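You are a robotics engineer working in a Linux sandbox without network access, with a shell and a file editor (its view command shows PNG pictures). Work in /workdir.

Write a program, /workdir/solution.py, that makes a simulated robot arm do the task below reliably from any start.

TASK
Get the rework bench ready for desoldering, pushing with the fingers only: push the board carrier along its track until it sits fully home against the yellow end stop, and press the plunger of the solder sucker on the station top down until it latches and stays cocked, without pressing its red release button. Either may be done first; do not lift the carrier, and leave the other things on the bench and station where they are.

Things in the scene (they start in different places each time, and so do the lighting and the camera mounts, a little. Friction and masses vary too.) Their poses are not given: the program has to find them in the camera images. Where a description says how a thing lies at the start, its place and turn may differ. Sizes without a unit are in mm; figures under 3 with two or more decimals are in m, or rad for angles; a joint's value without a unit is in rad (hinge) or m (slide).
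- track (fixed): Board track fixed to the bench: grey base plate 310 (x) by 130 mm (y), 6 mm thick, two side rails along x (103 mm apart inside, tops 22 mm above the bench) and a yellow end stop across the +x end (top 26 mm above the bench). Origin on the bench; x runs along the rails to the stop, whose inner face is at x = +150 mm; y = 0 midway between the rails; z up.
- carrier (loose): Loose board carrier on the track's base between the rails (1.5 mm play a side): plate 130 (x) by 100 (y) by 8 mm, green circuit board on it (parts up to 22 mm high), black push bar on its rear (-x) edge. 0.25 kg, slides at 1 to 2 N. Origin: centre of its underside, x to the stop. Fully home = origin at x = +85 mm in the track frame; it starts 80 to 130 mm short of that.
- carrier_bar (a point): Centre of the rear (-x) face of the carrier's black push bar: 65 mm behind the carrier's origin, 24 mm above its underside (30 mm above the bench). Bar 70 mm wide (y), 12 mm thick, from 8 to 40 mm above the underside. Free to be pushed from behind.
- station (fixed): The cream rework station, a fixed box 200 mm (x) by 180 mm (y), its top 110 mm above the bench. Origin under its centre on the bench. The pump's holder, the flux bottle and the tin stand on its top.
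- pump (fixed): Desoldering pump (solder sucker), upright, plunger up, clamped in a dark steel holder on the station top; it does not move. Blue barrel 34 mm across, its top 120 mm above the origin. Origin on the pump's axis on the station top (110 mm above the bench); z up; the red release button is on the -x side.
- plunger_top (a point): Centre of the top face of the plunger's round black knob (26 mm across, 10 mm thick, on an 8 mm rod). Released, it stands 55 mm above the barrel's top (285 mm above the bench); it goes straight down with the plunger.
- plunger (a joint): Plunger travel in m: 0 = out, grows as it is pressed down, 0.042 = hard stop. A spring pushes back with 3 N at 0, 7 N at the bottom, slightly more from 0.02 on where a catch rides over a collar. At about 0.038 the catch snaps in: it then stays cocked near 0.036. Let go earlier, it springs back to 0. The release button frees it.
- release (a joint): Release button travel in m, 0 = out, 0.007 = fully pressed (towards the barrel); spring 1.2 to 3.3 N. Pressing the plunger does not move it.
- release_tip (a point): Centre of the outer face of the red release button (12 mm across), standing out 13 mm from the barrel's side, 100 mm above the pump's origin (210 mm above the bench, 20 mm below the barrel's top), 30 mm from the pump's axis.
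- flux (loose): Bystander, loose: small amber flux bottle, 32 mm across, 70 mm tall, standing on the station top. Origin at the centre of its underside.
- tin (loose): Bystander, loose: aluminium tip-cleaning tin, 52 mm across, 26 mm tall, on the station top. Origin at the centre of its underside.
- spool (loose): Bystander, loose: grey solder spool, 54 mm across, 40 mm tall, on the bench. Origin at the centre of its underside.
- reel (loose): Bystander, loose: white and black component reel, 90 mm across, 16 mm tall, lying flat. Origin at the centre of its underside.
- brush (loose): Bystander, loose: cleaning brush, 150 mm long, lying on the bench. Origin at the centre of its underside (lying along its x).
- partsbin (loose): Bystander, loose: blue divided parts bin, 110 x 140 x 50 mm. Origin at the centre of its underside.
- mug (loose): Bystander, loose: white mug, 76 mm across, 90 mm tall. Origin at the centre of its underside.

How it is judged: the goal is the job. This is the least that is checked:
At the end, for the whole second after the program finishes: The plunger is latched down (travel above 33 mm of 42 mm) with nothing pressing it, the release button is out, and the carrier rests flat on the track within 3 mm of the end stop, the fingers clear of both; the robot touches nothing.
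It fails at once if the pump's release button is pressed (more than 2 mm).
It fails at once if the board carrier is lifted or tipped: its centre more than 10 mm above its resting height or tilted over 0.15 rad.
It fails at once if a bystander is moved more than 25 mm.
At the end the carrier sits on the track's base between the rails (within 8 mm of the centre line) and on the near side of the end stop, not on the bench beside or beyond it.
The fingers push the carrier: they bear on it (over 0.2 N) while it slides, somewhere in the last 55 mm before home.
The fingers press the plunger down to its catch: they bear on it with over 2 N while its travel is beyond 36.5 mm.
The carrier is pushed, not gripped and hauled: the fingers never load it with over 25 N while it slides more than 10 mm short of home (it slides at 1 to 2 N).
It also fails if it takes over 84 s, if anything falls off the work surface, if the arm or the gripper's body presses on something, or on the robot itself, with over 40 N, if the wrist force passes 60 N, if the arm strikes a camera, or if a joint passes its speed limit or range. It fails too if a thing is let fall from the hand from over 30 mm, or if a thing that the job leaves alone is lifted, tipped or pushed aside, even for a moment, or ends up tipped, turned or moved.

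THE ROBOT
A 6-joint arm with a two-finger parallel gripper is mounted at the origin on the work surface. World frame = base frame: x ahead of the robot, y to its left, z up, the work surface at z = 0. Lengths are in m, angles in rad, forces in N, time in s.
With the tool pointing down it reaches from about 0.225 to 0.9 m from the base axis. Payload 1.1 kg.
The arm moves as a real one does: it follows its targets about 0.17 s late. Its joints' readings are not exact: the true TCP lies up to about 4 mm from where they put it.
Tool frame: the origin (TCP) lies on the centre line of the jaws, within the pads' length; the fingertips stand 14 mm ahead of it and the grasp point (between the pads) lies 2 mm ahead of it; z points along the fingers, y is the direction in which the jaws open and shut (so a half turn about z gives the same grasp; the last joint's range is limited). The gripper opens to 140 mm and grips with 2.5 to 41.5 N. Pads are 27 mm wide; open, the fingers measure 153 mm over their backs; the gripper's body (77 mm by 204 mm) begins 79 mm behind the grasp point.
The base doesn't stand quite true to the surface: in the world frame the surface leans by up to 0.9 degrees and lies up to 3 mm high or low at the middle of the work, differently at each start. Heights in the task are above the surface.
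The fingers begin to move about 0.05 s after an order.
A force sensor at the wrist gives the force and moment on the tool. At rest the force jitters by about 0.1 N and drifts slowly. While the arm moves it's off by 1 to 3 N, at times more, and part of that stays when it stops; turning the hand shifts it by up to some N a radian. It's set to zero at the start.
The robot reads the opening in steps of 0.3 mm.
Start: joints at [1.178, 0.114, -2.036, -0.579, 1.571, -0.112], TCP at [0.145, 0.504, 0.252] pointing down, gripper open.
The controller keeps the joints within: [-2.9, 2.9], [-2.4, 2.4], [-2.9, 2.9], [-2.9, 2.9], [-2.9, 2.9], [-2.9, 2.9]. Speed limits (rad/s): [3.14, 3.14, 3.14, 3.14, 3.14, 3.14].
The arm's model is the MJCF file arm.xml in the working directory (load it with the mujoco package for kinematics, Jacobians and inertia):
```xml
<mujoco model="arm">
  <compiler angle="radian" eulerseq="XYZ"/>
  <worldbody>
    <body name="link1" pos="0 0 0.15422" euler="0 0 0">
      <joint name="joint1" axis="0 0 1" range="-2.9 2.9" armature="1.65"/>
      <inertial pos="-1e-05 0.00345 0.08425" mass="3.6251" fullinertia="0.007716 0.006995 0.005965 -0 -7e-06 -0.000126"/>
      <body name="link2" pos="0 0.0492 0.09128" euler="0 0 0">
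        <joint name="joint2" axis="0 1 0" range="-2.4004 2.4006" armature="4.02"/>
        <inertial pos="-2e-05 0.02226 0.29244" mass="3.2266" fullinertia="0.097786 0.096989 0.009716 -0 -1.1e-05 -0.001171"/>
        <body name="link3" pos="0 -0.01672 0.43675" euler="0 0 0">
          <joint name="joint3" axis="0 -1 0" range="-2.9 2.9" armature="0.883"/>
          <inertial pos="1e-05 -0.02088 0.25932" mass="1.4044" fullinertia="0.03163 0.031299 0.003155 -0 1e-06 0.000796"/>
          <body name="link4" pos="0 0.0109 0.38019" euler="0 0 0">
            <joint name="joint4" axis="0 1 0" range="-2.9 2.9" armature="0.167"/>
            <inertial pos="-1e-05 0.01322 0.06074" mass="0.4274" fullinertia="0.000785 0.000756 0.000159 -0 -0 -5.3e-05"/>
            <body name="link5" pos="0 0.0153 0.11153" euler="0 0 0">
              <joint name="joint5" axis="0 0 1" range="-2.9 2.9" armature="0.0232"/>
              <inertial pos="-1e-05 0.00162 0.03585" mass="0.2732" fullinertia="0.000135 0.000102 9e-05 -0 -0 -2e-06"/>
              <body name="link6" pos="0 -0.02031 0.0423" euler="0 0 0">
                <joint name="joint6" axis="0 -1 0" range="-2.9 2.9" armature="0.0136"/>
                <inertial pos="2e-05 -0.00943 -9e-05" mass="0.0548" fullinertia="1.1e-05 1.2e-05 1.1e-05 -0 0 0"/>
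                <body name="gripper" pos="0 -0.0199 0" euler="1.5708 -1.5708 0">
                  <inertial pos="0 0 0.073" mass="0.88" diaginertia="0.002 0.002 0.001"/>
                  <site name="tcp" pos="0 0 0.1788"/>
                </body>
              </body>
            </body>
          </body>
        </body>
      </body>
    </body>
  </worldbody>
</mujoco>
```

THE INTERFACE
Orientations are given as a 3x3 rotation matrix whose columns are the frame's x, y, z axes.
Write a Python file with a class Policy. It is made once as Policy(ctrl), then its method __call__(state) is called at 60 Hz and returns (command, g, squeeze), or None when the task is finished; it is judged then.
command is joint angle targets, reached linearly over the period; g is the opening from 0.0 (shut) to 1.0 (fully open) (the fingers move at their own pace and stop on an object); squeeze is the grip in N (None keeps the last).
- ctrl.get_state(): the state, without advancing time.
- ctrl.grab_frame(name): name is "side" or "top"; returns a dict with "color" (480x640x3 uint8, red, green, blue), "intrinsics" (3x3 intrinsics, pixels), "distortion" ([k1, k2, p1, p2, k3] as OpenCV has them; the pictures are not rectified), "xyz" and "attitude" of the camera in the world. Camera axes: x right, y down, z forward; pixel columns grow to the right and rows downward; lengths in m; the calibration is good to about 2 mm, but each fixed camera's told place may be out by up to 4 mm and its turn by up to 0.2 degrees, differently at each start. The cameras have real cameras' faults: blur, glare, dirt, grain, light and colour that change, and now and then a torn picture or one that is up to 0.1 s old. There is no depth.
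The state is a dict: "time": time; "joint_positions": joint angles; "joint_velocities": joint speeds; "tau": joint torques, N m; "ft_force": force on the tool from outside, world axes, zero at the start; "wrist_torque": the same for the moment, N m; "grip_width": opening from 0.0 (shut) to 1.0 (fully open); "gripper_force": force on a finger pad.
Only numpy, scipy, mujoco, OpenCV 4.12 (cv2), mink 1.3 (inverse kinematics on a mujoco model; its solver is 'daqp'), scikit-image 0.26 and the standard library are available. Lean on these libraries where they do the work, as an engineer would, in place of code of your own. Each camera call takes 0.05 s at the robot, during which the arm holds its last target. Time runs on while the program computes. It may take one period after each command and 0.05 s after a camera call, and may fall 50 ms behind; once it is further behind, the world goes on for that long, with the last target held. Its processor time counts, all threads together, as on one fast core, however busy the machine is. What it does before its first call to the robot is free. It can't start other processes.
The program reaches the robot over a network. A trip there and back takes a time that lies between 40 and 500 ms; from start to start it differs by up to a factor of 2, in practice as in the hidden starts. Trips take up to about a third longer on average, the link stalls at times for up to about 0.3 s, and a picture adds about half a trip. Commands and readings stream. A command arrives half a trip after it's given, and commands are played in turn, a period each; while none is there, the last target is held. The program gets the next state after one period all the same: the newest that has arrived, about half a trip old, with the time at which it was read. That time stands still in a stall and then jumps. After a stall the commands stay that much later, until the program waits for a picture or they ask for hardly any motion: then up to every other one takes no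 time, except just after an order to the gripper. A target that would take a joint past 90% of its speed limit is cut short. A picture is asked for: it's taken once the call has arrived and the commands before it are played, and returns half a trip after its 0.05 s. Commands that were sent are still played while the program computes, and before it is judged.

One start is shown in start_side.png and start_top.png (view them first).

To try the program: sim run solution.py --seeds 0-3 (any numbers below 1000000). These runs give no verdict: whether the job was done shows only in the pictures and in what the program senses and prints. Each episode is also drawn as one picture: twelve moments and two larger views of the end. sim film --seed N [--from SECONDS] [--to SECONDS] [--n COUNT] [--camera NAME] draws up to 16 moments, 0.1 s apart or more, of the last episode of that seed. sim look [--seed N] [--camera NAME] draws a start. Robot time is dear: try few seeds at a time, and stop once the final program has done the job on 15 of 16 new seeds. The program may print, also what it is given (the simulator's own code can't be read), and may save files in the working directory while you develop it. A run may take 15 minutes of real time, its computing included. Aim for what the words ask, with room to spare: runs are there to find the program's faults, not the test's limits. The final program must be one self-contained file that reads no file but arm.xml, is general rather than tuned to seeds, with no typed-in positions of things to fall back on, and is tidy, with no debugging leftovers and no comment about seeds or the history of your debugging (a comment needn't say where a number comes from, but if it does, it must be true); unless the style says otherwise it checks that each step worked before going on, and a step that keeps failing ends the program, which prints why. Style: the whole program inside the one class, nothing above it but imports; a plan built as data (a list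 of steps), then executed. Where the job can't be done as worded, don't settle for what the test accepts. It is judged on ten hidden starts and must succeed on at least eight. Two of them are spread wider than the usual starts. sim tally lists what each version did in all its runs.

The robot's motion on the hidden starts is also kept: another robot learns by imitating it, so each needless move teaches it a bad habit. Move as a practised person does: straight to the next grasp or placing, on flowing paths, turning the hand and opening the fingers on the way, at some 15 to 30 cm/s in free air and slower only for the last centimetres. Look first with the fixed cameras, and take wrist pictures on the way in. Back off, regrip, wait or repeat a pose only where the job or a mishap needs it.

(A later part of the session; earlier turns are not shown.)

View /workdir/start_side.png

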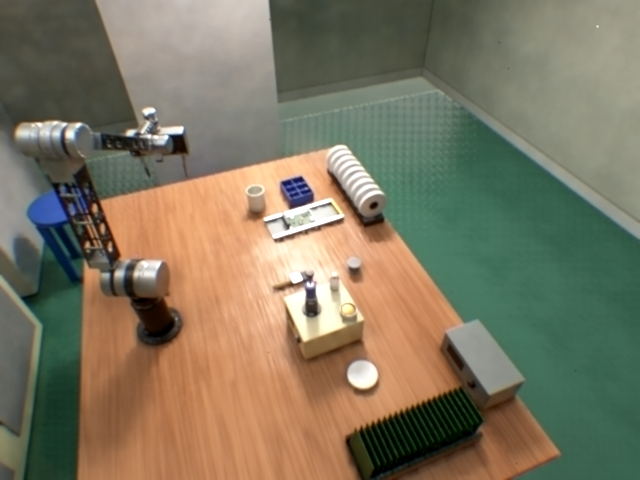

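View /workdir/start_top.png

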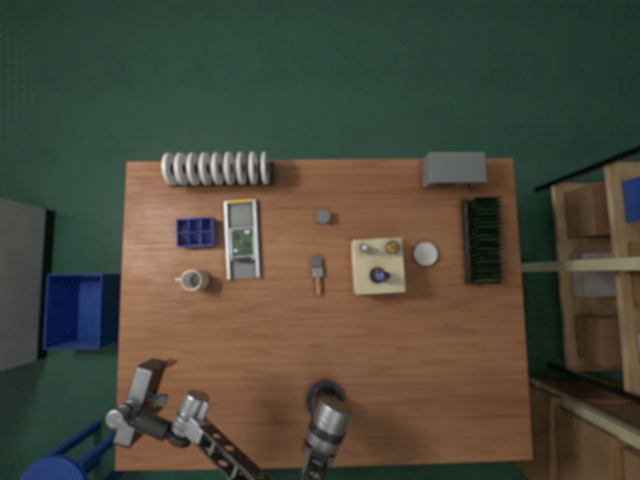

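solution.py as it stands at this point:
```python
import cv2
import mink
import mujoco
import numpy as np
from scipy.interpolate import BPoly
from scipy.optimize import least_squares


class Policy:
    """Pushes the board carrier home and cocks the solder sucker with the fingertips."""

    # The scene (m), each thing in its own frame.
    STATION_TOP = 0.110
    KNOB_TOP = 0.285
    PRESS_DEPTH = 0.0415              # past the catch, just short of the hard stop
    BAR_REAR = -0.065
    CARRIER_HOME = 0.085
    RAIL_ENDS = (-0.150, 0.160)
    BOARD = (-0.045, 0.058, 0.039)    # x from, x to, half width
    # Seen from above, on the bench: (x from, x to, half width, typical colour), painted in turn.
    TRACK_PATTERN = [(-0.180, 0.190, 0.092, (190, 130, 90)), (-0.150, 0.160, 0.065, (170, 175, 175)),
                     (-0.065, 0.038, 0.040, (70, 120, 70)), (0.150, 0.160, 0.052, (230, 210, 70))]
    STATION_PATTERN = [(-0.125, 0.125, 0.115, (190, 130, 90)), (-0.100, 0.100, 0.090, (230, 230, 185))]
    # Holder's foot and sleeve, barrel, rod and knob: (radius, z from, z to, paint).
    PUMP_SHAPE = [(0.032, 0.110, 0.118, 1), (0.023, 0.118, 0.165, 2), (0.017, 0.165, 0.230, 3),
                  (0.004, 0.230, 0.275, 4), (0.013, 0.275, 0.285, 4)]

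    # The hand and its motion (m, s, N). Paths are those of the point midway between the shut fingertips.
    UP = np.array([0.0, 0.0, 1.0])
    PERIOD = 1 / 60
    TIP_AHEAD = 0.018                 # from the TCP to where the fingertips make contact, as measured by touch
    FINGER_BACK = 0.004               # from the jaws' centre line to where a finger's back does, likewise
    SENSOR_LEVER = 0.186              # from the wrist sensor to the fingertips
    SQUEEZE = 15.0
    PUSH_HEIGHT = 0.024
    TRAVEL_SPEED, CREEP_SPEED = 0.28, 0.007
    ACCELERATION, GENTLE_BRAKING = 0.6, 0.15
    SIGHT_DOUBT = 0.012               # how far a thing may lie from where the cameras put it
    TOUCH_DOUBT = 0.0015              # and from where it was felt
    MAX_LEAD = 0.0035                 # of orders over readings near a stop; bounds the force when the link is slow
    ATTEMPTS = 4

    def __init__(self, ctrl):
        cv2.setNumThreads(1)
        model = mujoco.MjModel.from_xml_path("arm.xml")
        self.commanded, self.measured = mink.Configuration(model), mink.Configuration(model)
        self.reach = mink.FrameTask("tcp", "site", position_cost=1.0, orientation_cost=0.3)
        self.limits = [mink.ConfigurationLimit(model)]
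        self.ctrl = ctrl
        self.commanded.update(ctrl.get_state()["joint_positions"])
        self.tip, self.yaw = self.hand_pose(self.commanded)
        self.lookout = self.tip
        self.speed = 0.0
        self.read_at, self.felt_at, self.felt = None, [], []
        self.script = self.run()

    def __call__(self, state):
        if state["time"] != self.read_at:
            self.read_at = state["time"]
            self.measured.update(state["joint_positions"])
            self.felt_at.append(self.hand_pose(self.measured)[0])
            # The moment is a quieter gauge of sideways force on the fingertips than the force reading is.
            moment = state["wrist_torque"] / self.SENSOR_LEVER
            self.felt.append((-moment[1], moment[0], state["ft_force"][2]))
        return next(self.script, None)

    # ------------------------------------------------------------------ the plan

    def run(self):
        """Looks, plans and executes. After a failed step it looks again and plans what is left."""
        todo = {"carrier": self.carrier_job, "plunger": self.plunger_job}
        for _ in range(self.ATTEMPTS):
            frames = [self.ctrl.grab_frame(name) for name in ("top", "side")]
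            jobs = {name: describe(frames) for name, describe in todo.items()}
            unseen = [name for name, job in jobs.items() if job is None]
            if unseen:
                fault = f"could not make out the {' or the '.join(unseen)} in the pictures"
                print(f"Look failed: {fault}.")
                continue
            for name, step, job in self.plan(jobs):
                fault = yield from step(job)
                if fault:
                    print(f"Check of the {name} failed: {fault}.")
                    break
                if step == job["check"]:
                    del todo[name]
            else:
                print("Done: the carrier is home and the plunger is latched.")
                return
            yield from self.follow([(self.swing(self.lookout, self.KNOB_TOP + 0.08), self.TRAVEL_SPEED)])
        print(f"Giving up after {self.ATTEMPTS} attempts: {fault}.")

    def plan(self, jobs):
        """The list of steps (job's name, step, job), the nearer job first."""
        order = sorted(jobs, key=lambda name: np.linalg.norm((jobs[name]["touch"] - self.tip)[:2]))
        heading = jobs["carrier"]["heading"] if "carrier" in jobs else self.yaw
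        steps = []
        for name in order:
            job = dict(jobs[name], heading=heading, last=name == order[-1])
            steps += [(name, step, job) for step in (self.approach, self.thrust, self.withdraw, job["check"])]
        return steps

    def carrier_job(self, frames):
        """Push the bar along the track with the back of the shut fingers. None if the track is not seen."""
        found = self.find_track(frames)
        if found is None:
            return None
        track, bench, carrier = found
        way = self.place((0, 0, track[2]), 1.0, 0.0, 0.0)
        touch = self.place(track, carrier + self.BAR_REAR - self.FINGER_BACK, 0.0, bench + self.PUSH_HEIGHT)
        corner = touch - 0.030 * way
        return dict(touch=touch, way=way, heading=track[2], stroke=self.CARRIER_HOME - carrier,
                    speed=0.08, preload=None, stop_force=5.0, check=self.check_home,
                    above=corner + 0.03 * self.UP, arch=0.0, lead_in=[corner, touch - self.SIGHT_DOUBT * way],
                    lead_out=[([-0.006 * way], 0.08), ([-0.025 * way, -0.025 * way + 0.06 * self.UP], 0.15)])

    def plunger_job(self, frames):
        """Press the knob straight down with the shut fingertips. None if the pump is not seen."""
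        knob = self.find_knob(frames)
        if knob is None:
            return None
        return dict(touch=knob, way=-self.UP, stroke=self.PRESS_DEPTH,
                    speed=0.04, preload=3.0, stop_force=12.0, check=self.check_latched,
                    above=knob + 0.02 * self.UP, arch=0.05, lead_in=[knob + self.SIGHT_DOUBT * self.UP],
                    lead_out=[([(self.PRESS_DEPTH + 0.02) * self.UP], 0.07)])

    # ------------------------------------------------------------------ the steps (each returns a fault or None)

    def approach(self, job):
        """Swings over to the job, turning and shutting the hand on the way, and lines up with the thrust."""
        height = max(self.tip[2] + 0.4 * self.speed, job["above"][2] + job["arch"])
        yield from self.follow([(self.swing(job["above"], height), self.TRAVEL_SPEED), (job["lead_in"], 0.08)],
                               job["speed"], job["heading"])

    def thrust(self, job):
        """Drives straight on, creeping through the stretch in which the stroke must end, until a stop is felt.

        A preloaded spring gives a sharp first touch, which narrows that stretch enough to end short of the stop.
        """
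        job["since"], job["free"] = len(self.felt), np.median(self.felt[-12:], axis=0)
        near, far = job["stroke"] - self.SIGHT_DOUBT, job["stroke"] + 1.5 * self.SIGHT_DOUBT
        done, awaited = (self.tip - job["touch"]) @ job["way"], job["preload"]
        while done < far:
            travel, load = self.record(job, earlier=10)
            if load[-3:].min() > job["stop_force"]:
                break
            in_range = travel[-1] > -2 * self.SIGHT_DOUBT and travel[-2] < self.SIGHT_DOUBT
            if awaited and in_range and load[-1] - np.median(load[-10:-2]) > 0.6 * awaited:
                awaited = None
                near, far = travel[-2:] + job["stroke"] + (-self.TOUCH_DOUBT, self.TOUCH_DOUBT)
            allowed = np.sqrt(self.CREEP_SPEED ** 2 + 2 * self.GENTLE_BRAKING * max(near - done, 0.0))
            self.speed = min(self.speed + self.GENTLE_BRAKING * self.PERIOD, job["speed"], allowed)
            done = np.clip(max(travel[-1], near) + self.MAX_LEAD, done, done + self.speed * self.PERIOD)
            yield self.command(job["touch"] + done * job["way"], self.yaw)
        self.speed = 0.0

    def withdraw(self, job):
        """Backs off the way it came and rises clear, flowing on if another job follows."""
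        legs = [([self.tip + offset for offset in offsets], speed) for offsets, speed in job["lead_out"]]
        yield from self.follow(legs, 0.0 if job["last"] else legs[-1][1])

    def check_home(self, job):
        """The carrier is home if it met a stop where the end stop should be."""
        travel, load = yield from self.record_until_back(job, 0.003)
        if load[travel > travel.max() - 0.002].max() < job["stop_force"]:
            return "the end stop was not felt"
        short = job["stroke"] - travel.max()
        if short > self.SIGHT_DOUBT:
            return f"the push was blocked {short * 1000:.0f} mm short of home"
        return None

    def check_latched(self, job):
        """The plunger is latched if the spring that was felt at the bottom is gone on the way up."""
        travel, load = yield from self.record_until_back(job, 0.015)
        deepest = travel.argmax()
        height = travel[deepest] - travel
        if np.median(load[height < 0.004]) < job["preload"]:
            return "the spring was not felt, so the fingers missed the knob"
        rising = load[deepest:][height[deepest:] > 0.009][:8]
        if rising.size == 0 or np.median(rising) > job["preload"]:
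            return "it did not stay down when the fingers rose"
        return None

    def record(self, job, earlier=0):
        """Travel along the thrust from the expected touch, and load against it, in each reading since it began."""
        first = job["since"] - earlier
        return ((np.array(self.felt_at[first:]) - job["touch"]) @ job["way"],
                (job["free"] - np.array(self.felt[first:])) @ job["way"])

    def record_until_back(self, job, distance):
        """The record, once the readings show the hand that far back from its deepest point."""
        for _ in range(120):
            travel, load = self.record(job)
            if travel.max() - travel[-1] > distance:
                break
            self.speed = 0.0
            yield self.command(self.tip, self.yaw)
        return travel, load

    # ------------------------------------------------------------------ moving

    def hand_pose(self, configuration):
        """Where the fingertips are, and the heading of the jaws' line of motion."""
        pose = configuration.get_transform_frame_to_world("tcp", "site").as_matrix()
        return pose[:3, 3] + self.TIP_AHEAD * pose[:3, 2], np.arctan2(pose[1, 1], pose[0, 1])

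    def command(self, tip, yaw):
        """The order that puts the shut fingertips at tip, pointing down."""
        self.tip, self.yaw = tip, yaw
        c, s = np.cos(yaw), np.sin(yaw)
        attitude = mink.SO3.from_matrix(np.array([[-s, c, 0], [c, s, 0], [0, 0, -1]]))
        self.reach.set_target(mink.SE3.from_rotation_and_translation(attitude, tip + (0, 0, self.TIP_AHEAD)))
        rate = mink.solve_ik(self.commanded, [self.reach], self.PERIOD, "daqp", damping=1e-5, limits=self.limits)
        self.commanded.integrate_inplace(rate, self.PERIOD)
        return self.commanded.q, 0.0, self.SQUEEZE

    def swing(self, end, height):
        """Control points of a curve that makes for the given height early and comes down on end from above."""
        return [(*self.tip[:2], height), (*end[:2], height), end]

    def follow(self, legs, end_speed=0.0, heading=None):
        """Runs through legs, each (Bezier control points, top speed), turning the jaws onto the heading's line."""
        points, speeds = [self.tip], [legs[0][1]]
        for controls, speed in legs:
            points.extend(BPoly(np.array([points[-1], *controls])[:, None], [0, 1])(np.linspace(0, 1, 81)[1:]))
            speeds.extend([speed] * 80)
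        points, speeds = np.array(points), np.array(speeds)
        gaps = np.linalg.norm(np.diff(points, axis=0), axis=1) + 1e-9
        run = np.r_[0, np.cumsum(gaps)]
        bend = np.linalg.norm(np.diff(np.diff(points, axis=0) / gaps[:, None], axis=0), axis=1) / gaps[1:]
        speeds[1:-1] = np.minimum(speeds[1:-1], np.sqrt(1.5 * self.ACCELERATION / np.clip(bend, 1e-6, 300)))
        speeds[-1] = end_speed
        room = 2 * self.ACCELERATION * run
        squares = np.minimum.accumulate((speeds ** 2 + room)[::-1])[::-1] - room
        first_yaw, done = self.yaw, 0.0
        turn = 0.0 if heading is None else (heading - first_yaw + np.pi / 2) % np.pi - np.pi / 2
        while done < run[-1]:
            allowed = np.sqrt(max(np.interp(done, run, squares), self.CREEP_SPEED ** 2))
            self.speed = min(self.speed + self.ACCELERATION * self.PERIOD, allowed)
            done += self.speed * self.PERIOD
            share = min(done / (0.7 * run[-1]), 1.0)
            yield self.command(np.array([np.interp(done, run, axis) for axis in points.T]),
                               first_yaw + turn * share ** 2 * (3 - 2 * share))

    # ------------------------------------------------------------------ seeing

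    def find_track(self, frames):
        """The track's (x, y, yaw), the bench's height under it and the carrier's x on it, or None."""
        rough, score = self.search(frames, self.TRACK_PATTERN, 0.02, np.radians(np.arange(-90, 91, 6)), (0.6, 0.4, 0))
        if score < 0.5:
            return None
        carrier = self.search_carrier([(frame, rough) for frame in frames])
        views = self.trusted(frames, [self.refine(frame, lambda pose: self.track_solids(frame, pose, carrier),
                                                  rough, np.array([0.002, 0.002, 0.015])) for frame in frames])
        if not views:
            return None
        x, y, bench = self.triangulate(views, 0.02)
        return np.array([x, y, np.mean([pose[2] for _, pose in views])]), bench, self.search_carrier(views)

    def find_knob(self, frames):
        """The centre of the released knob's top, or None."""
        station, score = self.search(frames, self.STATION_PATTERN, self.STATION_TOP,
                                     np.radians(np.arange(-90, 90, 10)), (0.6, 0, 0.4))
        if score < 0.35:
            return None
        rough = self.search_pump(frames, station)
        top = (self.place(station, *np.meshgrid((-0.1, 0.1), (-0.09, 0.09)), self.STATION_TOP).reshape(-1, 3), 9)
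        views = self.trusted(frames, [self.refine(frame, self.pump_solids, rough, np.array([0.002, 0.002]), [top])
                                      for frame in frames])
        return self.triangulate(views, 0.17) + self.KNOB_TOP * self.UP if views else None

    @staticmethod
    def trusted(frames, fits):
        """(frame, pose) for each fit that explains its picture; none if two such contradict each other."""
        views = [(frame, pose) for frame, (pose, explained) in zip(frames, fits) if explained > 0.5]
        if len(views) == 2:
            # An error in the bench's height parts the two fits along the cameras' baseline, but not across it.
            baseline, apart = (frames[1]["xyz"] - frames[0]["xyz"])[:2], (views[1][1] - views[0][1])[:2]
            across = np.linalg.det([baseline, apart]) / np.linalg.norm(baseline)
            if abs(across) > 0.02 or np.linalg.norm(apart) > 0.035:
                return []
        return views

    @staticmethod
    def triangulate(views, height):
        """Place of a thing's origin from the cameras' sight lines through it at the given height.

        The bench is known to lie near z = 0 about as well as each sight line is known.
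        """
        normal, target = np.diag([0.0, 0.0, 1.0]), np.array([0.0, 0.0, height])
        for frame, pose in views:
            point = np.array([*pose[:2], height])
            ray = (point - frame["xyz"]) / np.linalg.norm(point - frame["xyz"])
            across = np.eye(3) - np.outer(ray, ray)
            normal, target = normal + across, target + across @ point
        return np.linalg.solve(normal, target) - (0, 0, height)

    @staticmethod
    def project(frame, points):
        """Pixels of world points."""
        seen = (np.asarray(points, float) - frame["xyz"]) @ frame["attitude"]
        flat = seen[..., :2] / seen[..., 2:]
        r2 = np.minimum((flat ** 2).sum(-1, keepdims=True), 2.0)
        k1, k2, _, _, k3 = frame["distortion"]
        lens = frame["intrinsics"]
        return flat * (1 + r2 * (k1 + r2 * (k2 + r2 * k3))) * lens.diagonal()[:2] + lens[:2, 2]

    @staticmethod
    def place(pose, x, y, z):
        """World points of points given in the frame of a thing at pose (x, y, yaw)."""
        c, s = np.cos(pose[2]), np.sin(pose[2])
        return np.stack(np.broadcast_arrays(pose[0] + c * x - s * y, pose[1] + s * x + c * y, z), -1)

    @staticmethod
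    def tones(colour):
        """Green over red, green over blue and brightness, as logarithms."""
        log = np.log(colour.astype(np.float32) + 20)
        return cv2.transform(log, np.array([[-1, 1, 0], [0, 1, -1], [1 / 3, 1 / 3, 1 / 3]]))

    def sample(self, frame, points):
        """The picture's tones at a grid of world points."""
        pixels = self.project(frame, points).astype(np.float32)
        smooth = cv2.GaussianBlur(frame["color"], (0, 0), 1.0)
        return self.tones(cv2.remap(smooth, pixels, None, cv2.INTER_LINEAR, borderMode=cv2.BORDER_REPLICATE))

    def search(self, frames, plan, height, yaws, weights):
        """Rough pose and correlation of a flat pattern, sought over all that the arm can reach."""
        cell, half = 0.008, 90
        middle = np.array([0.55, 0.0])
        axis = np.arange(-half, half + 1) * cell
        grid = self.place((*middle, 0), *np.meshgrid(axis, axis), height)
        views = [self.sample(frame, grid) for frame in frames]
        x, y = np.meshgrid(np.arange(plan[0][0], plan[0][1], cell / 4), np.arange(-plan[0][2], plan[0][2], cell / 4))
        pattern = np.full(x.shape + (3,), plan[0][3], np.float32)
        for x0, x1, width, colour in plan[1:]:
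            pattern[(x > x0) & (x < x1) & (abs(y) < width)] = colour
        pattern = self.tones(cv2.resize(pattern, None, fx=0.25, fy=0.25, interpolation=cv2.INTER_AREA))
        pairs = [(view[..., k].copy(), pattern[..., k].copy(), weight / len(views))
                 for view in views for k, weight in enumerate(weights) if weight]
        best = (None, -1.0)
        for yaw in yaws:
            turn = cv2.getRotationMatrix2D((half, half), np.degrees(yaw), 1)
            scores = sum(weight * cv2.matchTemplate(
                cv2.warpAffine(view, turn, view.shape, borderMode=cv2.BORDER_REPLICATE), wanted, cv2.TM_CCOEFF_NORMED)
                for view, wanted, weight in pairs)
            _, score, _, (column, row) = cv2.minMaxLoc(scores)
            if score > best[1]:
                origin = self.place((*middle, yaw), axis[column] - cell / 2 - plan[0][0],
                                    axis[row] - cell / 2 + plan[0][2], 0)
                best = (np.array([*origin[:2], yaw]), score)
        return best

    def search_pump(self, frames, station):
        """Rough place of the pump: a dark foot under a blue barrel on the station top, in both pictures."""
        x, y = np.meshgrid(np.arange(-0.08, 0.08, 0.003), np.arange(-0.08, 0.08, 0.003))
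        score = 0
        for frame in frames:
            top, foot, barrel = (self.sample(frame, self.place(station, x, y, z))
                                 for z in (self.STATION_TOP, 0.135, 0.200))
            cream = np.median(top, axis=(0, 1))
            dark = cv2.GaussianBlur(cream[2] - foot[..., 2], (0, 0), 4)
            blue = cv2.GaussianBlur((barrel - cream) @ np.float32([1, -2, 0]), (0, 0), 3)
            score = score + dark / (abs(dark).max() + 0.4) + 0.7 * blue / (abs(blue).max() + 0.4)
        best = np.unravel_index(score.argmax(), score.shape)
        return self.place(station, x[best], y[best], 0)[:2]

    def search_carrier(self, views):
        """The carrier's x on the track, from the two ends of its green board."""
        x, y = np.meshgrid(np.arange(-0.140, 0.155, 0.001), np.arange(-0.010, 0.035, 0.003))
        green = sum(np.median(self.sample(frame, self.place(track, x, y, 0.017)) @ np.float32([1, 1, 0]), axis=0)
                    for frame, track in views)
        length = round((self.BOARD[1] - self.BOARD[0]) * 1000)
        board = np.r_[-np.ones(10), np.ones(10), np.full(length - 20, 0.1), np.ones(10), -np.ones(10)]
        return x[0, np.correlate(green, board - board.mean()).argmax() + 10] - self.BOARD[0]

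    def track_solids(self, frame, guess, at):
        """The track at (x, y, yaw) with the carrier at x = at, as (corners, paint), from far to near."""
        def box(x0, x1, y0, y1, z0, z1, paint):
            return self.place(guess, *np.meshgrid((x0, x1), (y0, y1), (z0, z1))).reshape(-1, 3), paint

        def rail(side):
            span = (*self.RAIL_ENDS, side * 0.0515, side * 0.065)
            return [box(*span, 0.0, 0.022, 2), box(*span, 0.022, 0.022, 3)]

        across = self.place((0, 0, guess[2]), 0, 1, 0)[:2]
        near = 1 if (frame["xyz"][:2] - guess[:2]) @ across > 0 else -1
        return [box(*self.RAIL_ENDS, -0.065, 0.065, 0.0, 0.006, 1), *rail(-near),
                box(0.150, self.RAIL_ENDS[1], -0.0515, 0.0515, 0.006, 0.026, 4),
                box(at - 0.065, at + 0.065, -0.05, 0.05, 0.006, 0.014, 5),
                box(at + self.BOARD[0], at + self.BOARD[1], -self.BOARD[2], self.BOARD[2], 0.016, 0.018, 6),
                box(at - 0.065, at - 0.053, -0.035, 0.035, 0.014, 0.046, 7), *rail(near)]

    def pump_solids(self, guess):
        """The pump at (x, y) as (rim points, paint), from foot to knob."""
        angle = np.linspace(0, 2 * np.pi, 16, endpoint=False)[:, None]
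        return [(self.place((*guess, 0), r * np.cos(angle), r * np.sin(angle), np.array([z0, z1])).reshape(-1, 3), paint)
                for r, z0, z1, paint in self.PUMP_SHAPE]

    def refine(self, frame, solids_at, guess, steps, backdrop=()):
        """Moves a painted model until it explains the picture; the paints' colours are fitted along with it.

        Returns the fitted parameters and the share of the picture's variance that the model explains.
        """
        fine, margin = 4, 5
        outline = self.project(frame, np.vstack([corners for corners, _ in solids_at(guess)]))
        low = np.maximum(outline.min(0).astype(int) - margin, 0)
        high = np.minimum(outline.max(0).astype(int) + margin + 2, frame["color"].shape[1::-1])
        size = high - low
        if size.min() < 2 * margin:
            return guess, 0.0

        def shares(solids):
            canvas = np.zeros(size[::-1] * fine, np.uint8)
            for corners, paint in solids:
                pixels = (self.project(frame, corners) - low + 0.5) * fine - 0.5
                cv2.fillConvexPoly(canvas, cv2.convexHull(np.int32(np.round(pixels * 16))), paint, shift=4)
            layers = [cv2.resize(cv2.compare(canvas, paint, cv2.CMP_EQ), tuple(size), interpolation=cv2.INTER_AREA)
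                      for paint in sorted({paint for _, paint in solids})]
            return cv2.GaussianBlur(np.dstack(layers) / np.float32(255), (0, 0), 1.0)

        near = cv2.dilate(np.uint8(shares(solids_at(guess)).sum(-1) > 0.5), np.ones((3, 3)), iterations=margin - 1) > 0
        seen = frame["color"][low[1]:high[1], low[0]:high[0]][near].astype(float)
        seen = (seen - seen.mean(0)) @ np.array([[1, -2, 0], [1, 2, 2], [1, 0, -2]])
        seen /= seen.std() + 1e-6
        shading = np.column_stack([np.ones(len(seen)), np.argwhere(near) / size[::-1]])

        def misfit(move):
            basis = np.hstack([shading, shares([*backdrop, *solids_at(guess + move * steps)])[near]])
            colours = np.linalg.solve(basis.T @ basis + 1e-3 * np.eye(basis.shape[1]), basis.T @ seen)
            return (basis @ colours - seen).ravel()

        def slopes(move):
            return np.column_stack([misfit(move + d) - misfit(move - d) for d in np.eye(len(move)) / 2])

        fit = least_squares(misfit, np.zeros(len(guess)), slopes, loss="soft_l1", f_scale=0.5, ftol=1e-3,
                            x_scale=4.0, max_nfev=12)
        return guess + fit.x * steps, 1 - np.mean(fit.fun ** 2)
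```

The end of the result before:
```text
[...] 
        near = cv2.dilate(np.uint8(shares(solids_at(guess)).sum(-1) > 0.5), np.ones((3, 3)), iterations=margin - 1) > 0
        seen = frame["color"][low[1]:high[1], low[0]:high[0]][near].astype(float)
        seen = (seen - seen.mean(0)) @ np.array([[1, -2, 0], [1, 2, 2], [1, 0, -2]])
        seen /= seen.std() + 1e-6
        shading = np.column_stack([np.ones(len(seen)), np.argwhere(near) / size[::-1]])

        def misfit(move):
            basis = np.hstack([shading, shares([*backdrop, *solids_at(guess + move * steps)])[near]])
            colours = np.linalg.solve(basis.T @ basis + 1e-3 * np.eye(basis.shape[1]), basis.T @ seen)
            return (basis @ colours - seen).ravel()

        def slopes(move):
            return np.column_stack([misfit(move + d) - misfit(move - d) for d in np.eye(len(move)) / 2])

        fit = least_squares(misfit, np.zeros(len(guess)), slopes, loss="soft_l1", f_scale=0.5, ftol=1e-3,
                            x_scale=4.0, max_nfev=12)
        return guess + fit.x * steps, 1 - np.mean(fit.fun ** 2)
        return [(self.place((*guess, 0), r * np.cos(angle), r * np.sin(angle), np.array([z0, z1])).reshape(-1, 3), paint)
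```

```bash
cd /workdir; python - <<'E'
s=open('solution.py').read()
def rep(a,b):
    global s
    assert s.count(a)==1,a
    s=s.replace(a,b)
rep("0.28, 0.007","0.28, 0.006")
rep("SIGHT_DOUBT = 0.012 ","SIGHT_DOUBT = 0.010 ")
rep("if short > self.SIGHT_DOUBT:","if short > 1.5 * self.SIGHT_DOUBT:")
rep("        return [(self.place((*guess, 0), r * np.cos(angle), r * np.sin(angle), np.array([z0, z1])).reshape(-1, 3), paint)",
    "        cos, sin = np.cos(angle), np.sin(angle)\n        return [(self.place((*guess, 0), r * cos, r * sin, np.array([z0, z1])).reshape(-1, 3), paint)")
rep("def search(self, frames, plan, height","def search(self, frames, patches, height")
rep("        x, y = np.meshgrid(np.arange(plan[0][0], plan[0][1], cell / 4), np.arange(-plan[0][2], plan[0][2], cell / 4))\n",
    "        rear, front, side, bench = patches[0]\n        x, y = np.meshgrid(np.arange(rear, front, cell / 4), np.arange(-side, side, cell / 4))\n")
rep("plan[0][3], np.float32","bench, np.float32");rep("in plan[1:]","in patches[1:]")
rep("axis[column] - cell / 2 - plan[0][0],\n                                    axis[row] - cell / 2 + plan[0][2], 0)","axis[column] - cell / 2 - rear, axis[row] - cell / 2 + side, 0)")
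rep('''        """The list of steps (job's name, step, job), the nearer job first."""''','''        """The list of steps (job's name, step, job), the nearer job first.

        A job is one straight thrust: from `touch`, `stroke` along `way` at `speed`, ended early by `stop_force`.
        The hand gets there by way of `above` and `lead_in`, and leaves by the legs in `lead_out`.
        """''')
open('solution.py','w').write(s)
E
awk 'length>120' solution.py; sim run solution.py --seeds 2000-2007 | grep -v printed
```

```text
seed 2000: ran (15.11 s, 0.23 s of it while the program computed)
  peaks (forces smoothed over 0.04 s; joint_speed as a share of its limit): {'wrist_N': 22.8, 'joint_speed': 0.26}
    Done: the carrier is home and the plunger is latched.
seed 2001: ran (15.89 s, 0.26 s of it while the program computed)
  peaks (forces smoothed over 0.04 s; joint_speed as a share of its limit): {'wrist_N': 26.0, 'joint_speed': 0.34}
    Done: the carrier is home and the plunger is latched.
seed 2002: ran (15.73 s, 0.25 s of it while the program computed)
  peaks (forces smoothed over 0.04 s; joint_speed as a share of its limit): {'wrist_N': 24.95, 'joint_speed': 0.24}
    Done: the carrier is home and the plunger is latched.
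seed 2003: ran (15.62 s, 0.23 s of it while the program computed)
  peaks (forces smoothed over 0.04 s; joint_speed as a share of its limit): {'wrist_N': 25.56, 'joint_speed': 0.29}
    Done: the carrier is home and the plunger is latched.
seed 2004: ran (15.08 s, 0.3 s of it while the program computed)
  peaks (forces smoothed over 0.04 s; joint_speed as a share of its limit): {'wrist_N': 22.72, 'joint_speed': 0.29}
    Done: the carrier is home and the plunger is latched.
seed 2005: ran (15.04 s, 0.24 s of it while the program computed)
  peaks (forces smoothed over 0.04 s; joint_speed as a share of its limit): {'wrist_N': 24.41, 'joint_speed': 0.3}
    Done: the carrier is home and the plunger is latched.
seed 2006: ran (14.35 s, 0.28 s of it while the program computed)
  peaks (forces smoothed over 0.04 s; joint_speed as a share of its limit): {'wrist_N': 25.88, 'joint_speed': 0.26}
    Done: the carrier is home and the plunger is latched.
seed 2007: ran (13.24 s, 0.2 s of it while the program computed)
  peaks (forces smoothed over 0.04 s; joint_speed as a share of its limit): {'wrist_N': 24.25, 'joint_speed': 0.26}
    Done: the carrier is home and the plunger is latched.
seed 2000 drawn, picture: /workdir/pics/film_43_2000.png
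seed 2001 drawn, picture: /workdir/pics/film_43_2001.png
seed 2002 drawn, picture: /workdir/pics/film_43_2002.png
seed 2003 drawn, picture: /workdir/pics/film_43_2003.png
seed 2004 drawn, picture: /workdir/pics/film_43_2004.png
seed 2005 drawn, picture: /workdir/pics/film_43_2005.png
seed 2006 drawn, picture: /workdir/pics/film_43_2006.png
seed 2007 drawn, picture: /workdir/pics/film_43_2007.png
8 run
```

```bash
cd /workdir; sim run solution.py --seeds 2008-2015 | grep -vE "printed|drawn"; python - <<'E'
import cv2,glob,numpy as np
fs=sorted(glob.glob('pics/film_*_20[01]?.png'),key=lambda f:f[-8:])
print(len(fs))
for k in (0,1):
    T=[]
    for f in fs[8*k:8*k+8]:
        a=cv2.imread(f)
        t=cv2.resize(a[810:980,140:470],None,fx=1.7,fy=1.7,interpolation=cv2.INTER_CUBIC)
        s=cv2.resize(a[830:1050,800:1030],(302,t.shape[0]),interpolation=cv2.INTER_CUBIC)
        r=np.hstack([t,s]);cv2.putText(r,f[-8:-4],(5,20),0,.7,(0,255,255),2);T.append(r)
    cv2.imwrite(f'end{k}.png',np.vstack([np.hstack(T[i:i+2]) for i in range(0,8,2)]))
E
```

View /workdir/end0.png

View /workdir/end1.png

```text
seed 2008: ran (15.53 s, 0.22 s of it while the program computed)
  peaks (forces smoothed over 0.04 s; joint_speed as a share of its limit): {'wrist_N': 29.01, 'joint_speed': 0.38}
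    Done: the carrier is home and the plunger is latched.
seed 2009: ran (16.17 s, 0.24 s of it while the program computed)
  peaks (forces smoothed over 0.04 s; joint_speed as a share of its limit): {'wrist_N': 26.16, 'joint_speed': 0.28}
    Done: the carrier is home and the plunger is latched.
seed 2010: ran (15.0 s, 0.19 s of it while the program computed)
  peaks (forces smoothed over 0.04 s; joint_speed as a share of its limit): {'wrist_N': 25.58, 'joint_speed': 0.34}
    Done: the carrier is home and the plunger is latched.
seed 2011: ran (15.54 s, 0.17 s of it while the program computed)
  peaks (forces smoothed over 0.04 s; joint_speed as a share of its limit): {'wrist_N': 26.8, 'joint_speed': 0.35}
    Done: the carrier is home and the plunger is latched.
seed 2012: ran (17.11 s, 0.28 s of it while the program computed)
  peaks (forces smoothed over 0.04 s; joint_speed as a share of its limit): {'wrist_N': 26.03, 'joint_speed': 0.27}
    Done: the carrier is home and the plunger is latched.
seed 2013: ran (14.88 s, 0.26 s of it while the program computed)
  peaks (forces smoothed over 0.04 s; joint_speed as a share of its limit): {'wrist_N': 23.36, 'joint_speed': 0.38}
    Done: the carrier is home and the plunger is latched.
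seed 2014: ran (16.39 s, 0.26 s of it while the program computed)
  peaks (forces smoothed over 0.04 s; joint_speed as a share of its limit): {'wrist_N': 25.94, 'joint_speed': 0.33}
    Done: the carrier is home and the plunger is latched.
seed 2015: ran (15.87 s, 0.24 s of it while the program computed)
  peaks (forces smoothed over 0.04 s; joint_speed as a share of its limit): {'wrist_N': 26.25, 'joint_speed': 0.36}
    Done: the carrier is home and the plunger is latched.
8 run
16
```

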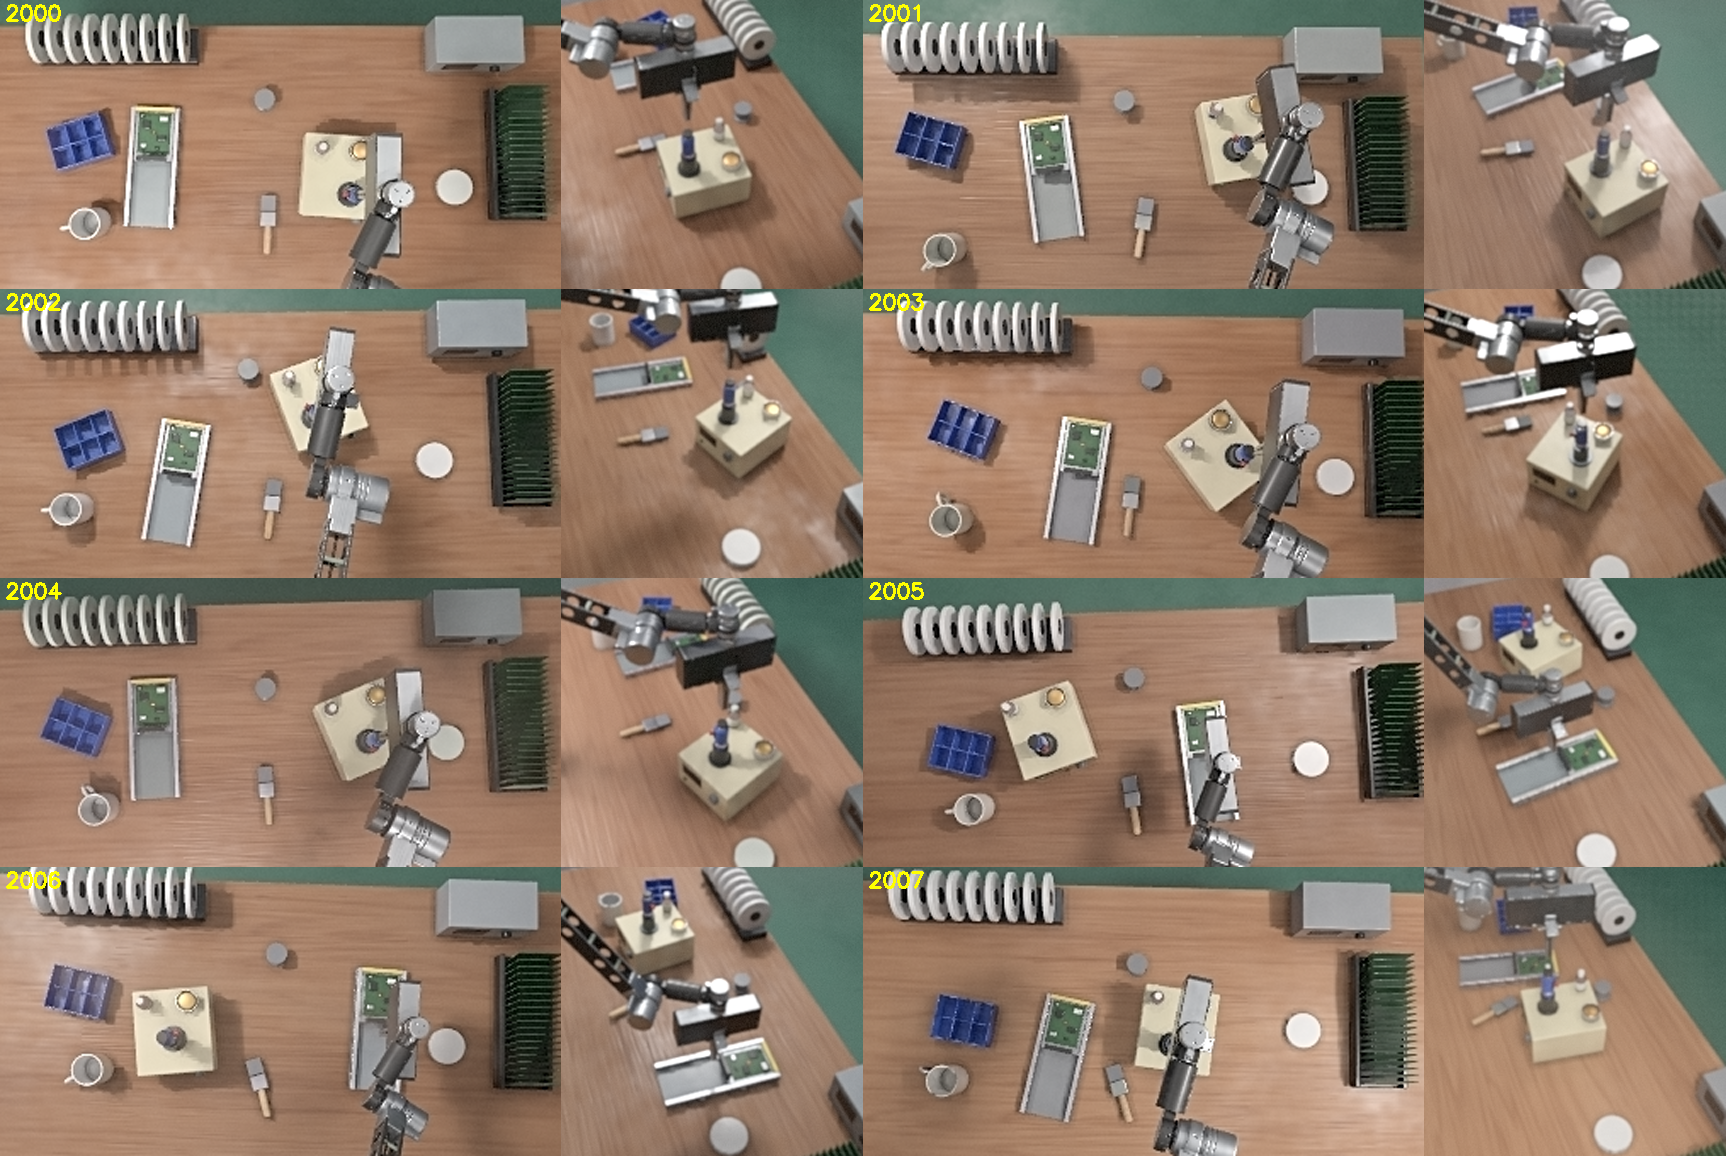

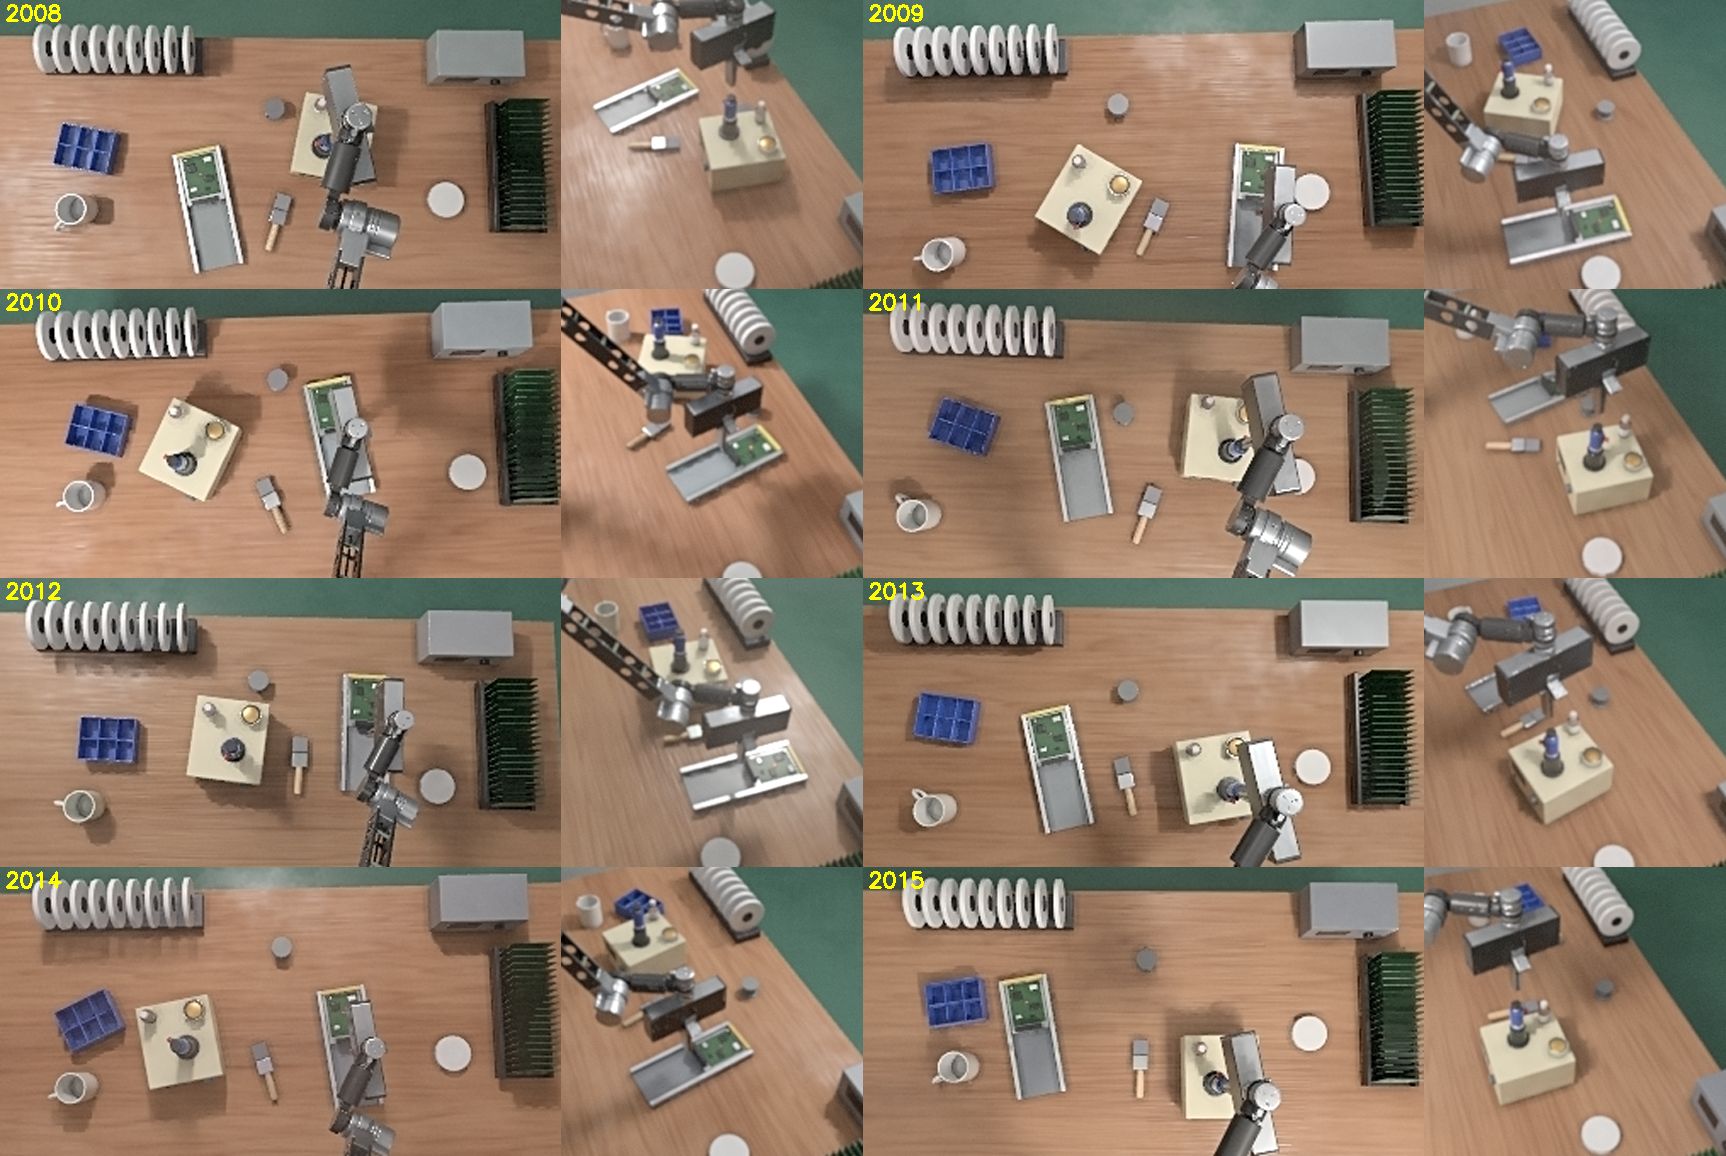

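```bash
cd /workdir; for s in $(seq 2000 2015); do sim film --seed $s --n 2 --camera top; done | awk '{print $2}' > fl.txt; python - <<'E'
import cv2,numpy as np
T=[]
for f in open('fl.txt').read().split():
    a=cv2.imread(f);h,w=a.shape[:2];A,B=a[:,:w//2],a[:,w//2:]
    if h>w*.5: A,B=A[:h//2],B[:h//2]
    H,W=A.shape[:2];g=lambda x:cv2.cvtColor(x,cv2.COLOR_BGR2GRAY)[int(H*.3):int(H*.72),int(W*.2):int(W*.8)]
    T.append(cv2.resize(np.dstack([g(A),g(A),g(B)]),(450,236)))
print(a.shape);cv2.imwrite('v.png',np.vstack([np.hstack(T[i:i+4]) for i in range(0,16,4)]))
E
sim tally; mkdir -p devtools; mv cap.py co.py co2.py avg.py c.py v.py per.py stress.py an.py tr.py mkdev.py dev.py fault.py common.py st?.txt fl.txt *.npy fits.pkl devtools/
```

View /workdir/v.png

```text
(450, 1200, 3)
version 1, cap.py: 2 runs, on seeds 0-1; peak wrist force 0 N, highest fall 0 mm, largest shift of a thing to be left alone 0 mm
version 2, cap.py: 20 runs, on seeds 2-21; peak wrist force 0 N, highest fall 0 mm, largest shift of a thing to be left alone 0 mm
version 3, dev.py: 1 runs, on seeds 1; peak wrist force 32 N, highest fall 0 mm, largest shift of a thing to be left alone 0 mm
version 4, dev.py: 3 runs, on seeds 0,2-3; peak wrist force 23 N, highest fall 0 mm, largest shift of a thing to be left alone 0 mm
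version 5, dev.py: 4 runs, on seeds 3,9,12,16; peak wrist force 26 N, highest fall 0 mm, largest shift of a thing to be left alone 0 mm
version 6, dev.py: 4 runs, on seeds 100-103; peak wrist force 27 N, highest fall 0 mm, largest shift of a thing to be left alone 0 mm
version 7, fault.py: 1 runs, on seeds 104; peak wrist force 27 N, highest fall 0 mm, largest shift of a thing to be left alone 0 mm
version 8, solution.py as it stands: 16 runs, on seeds 2000-2015; peak wrist force 29 N, highest fall 0 mm, largest shift of a thing to be left alone 0 mm
```

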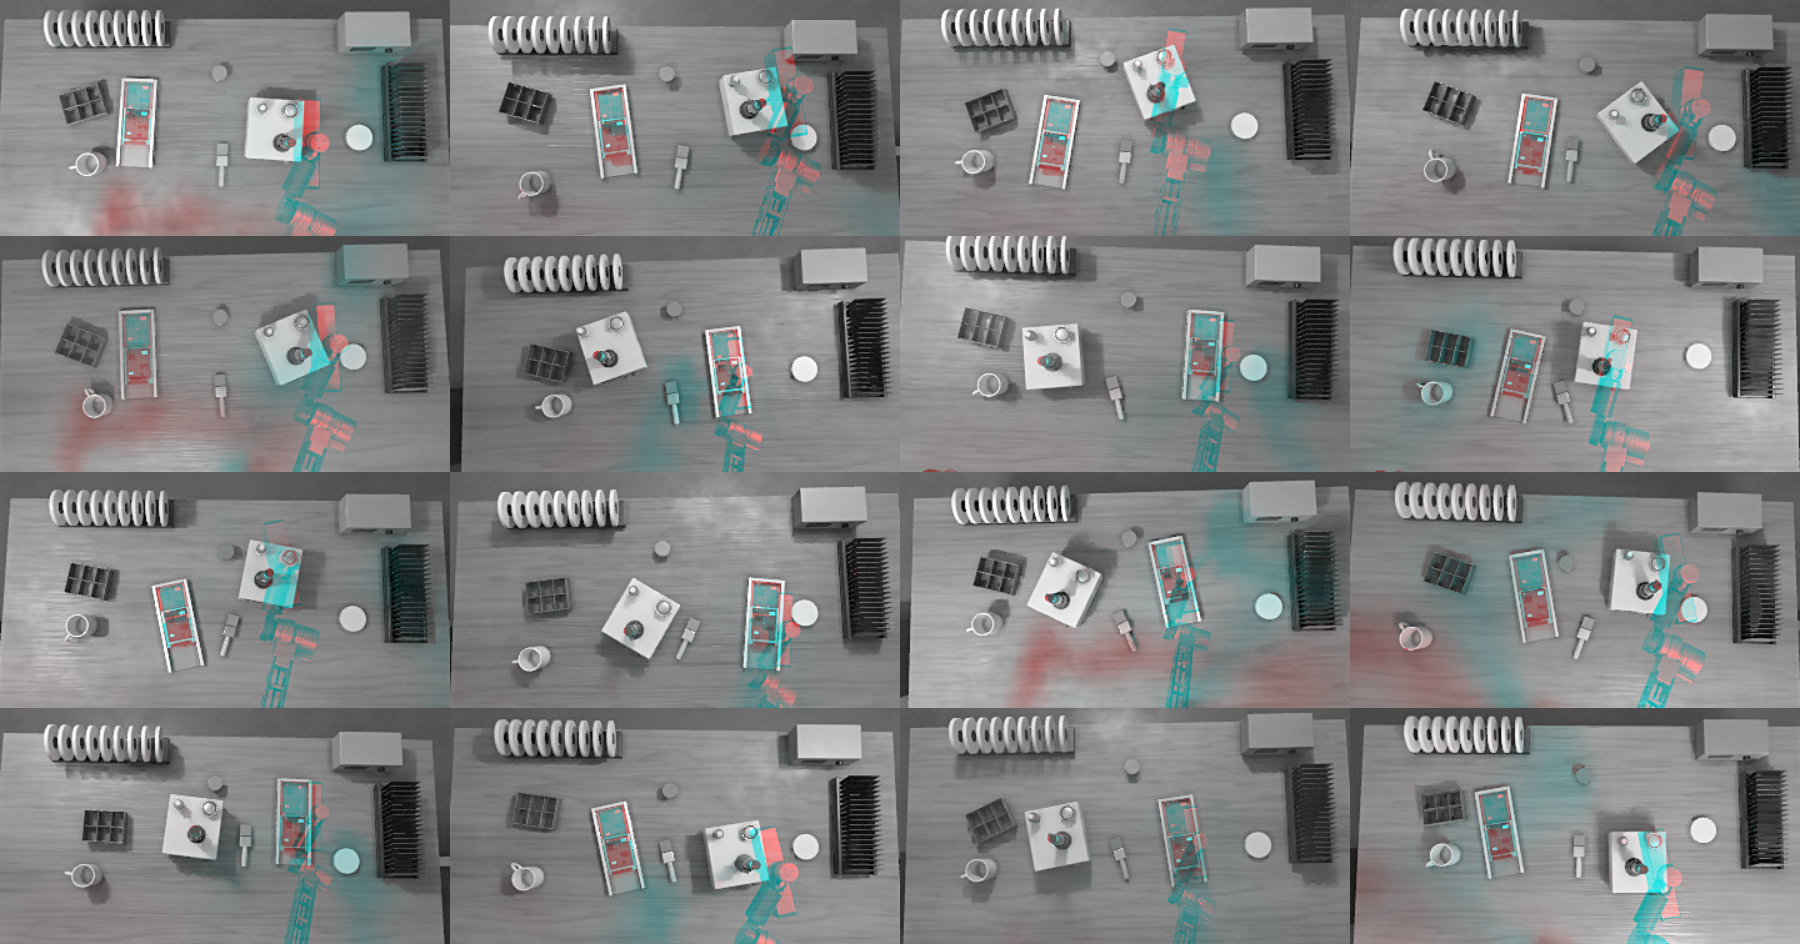

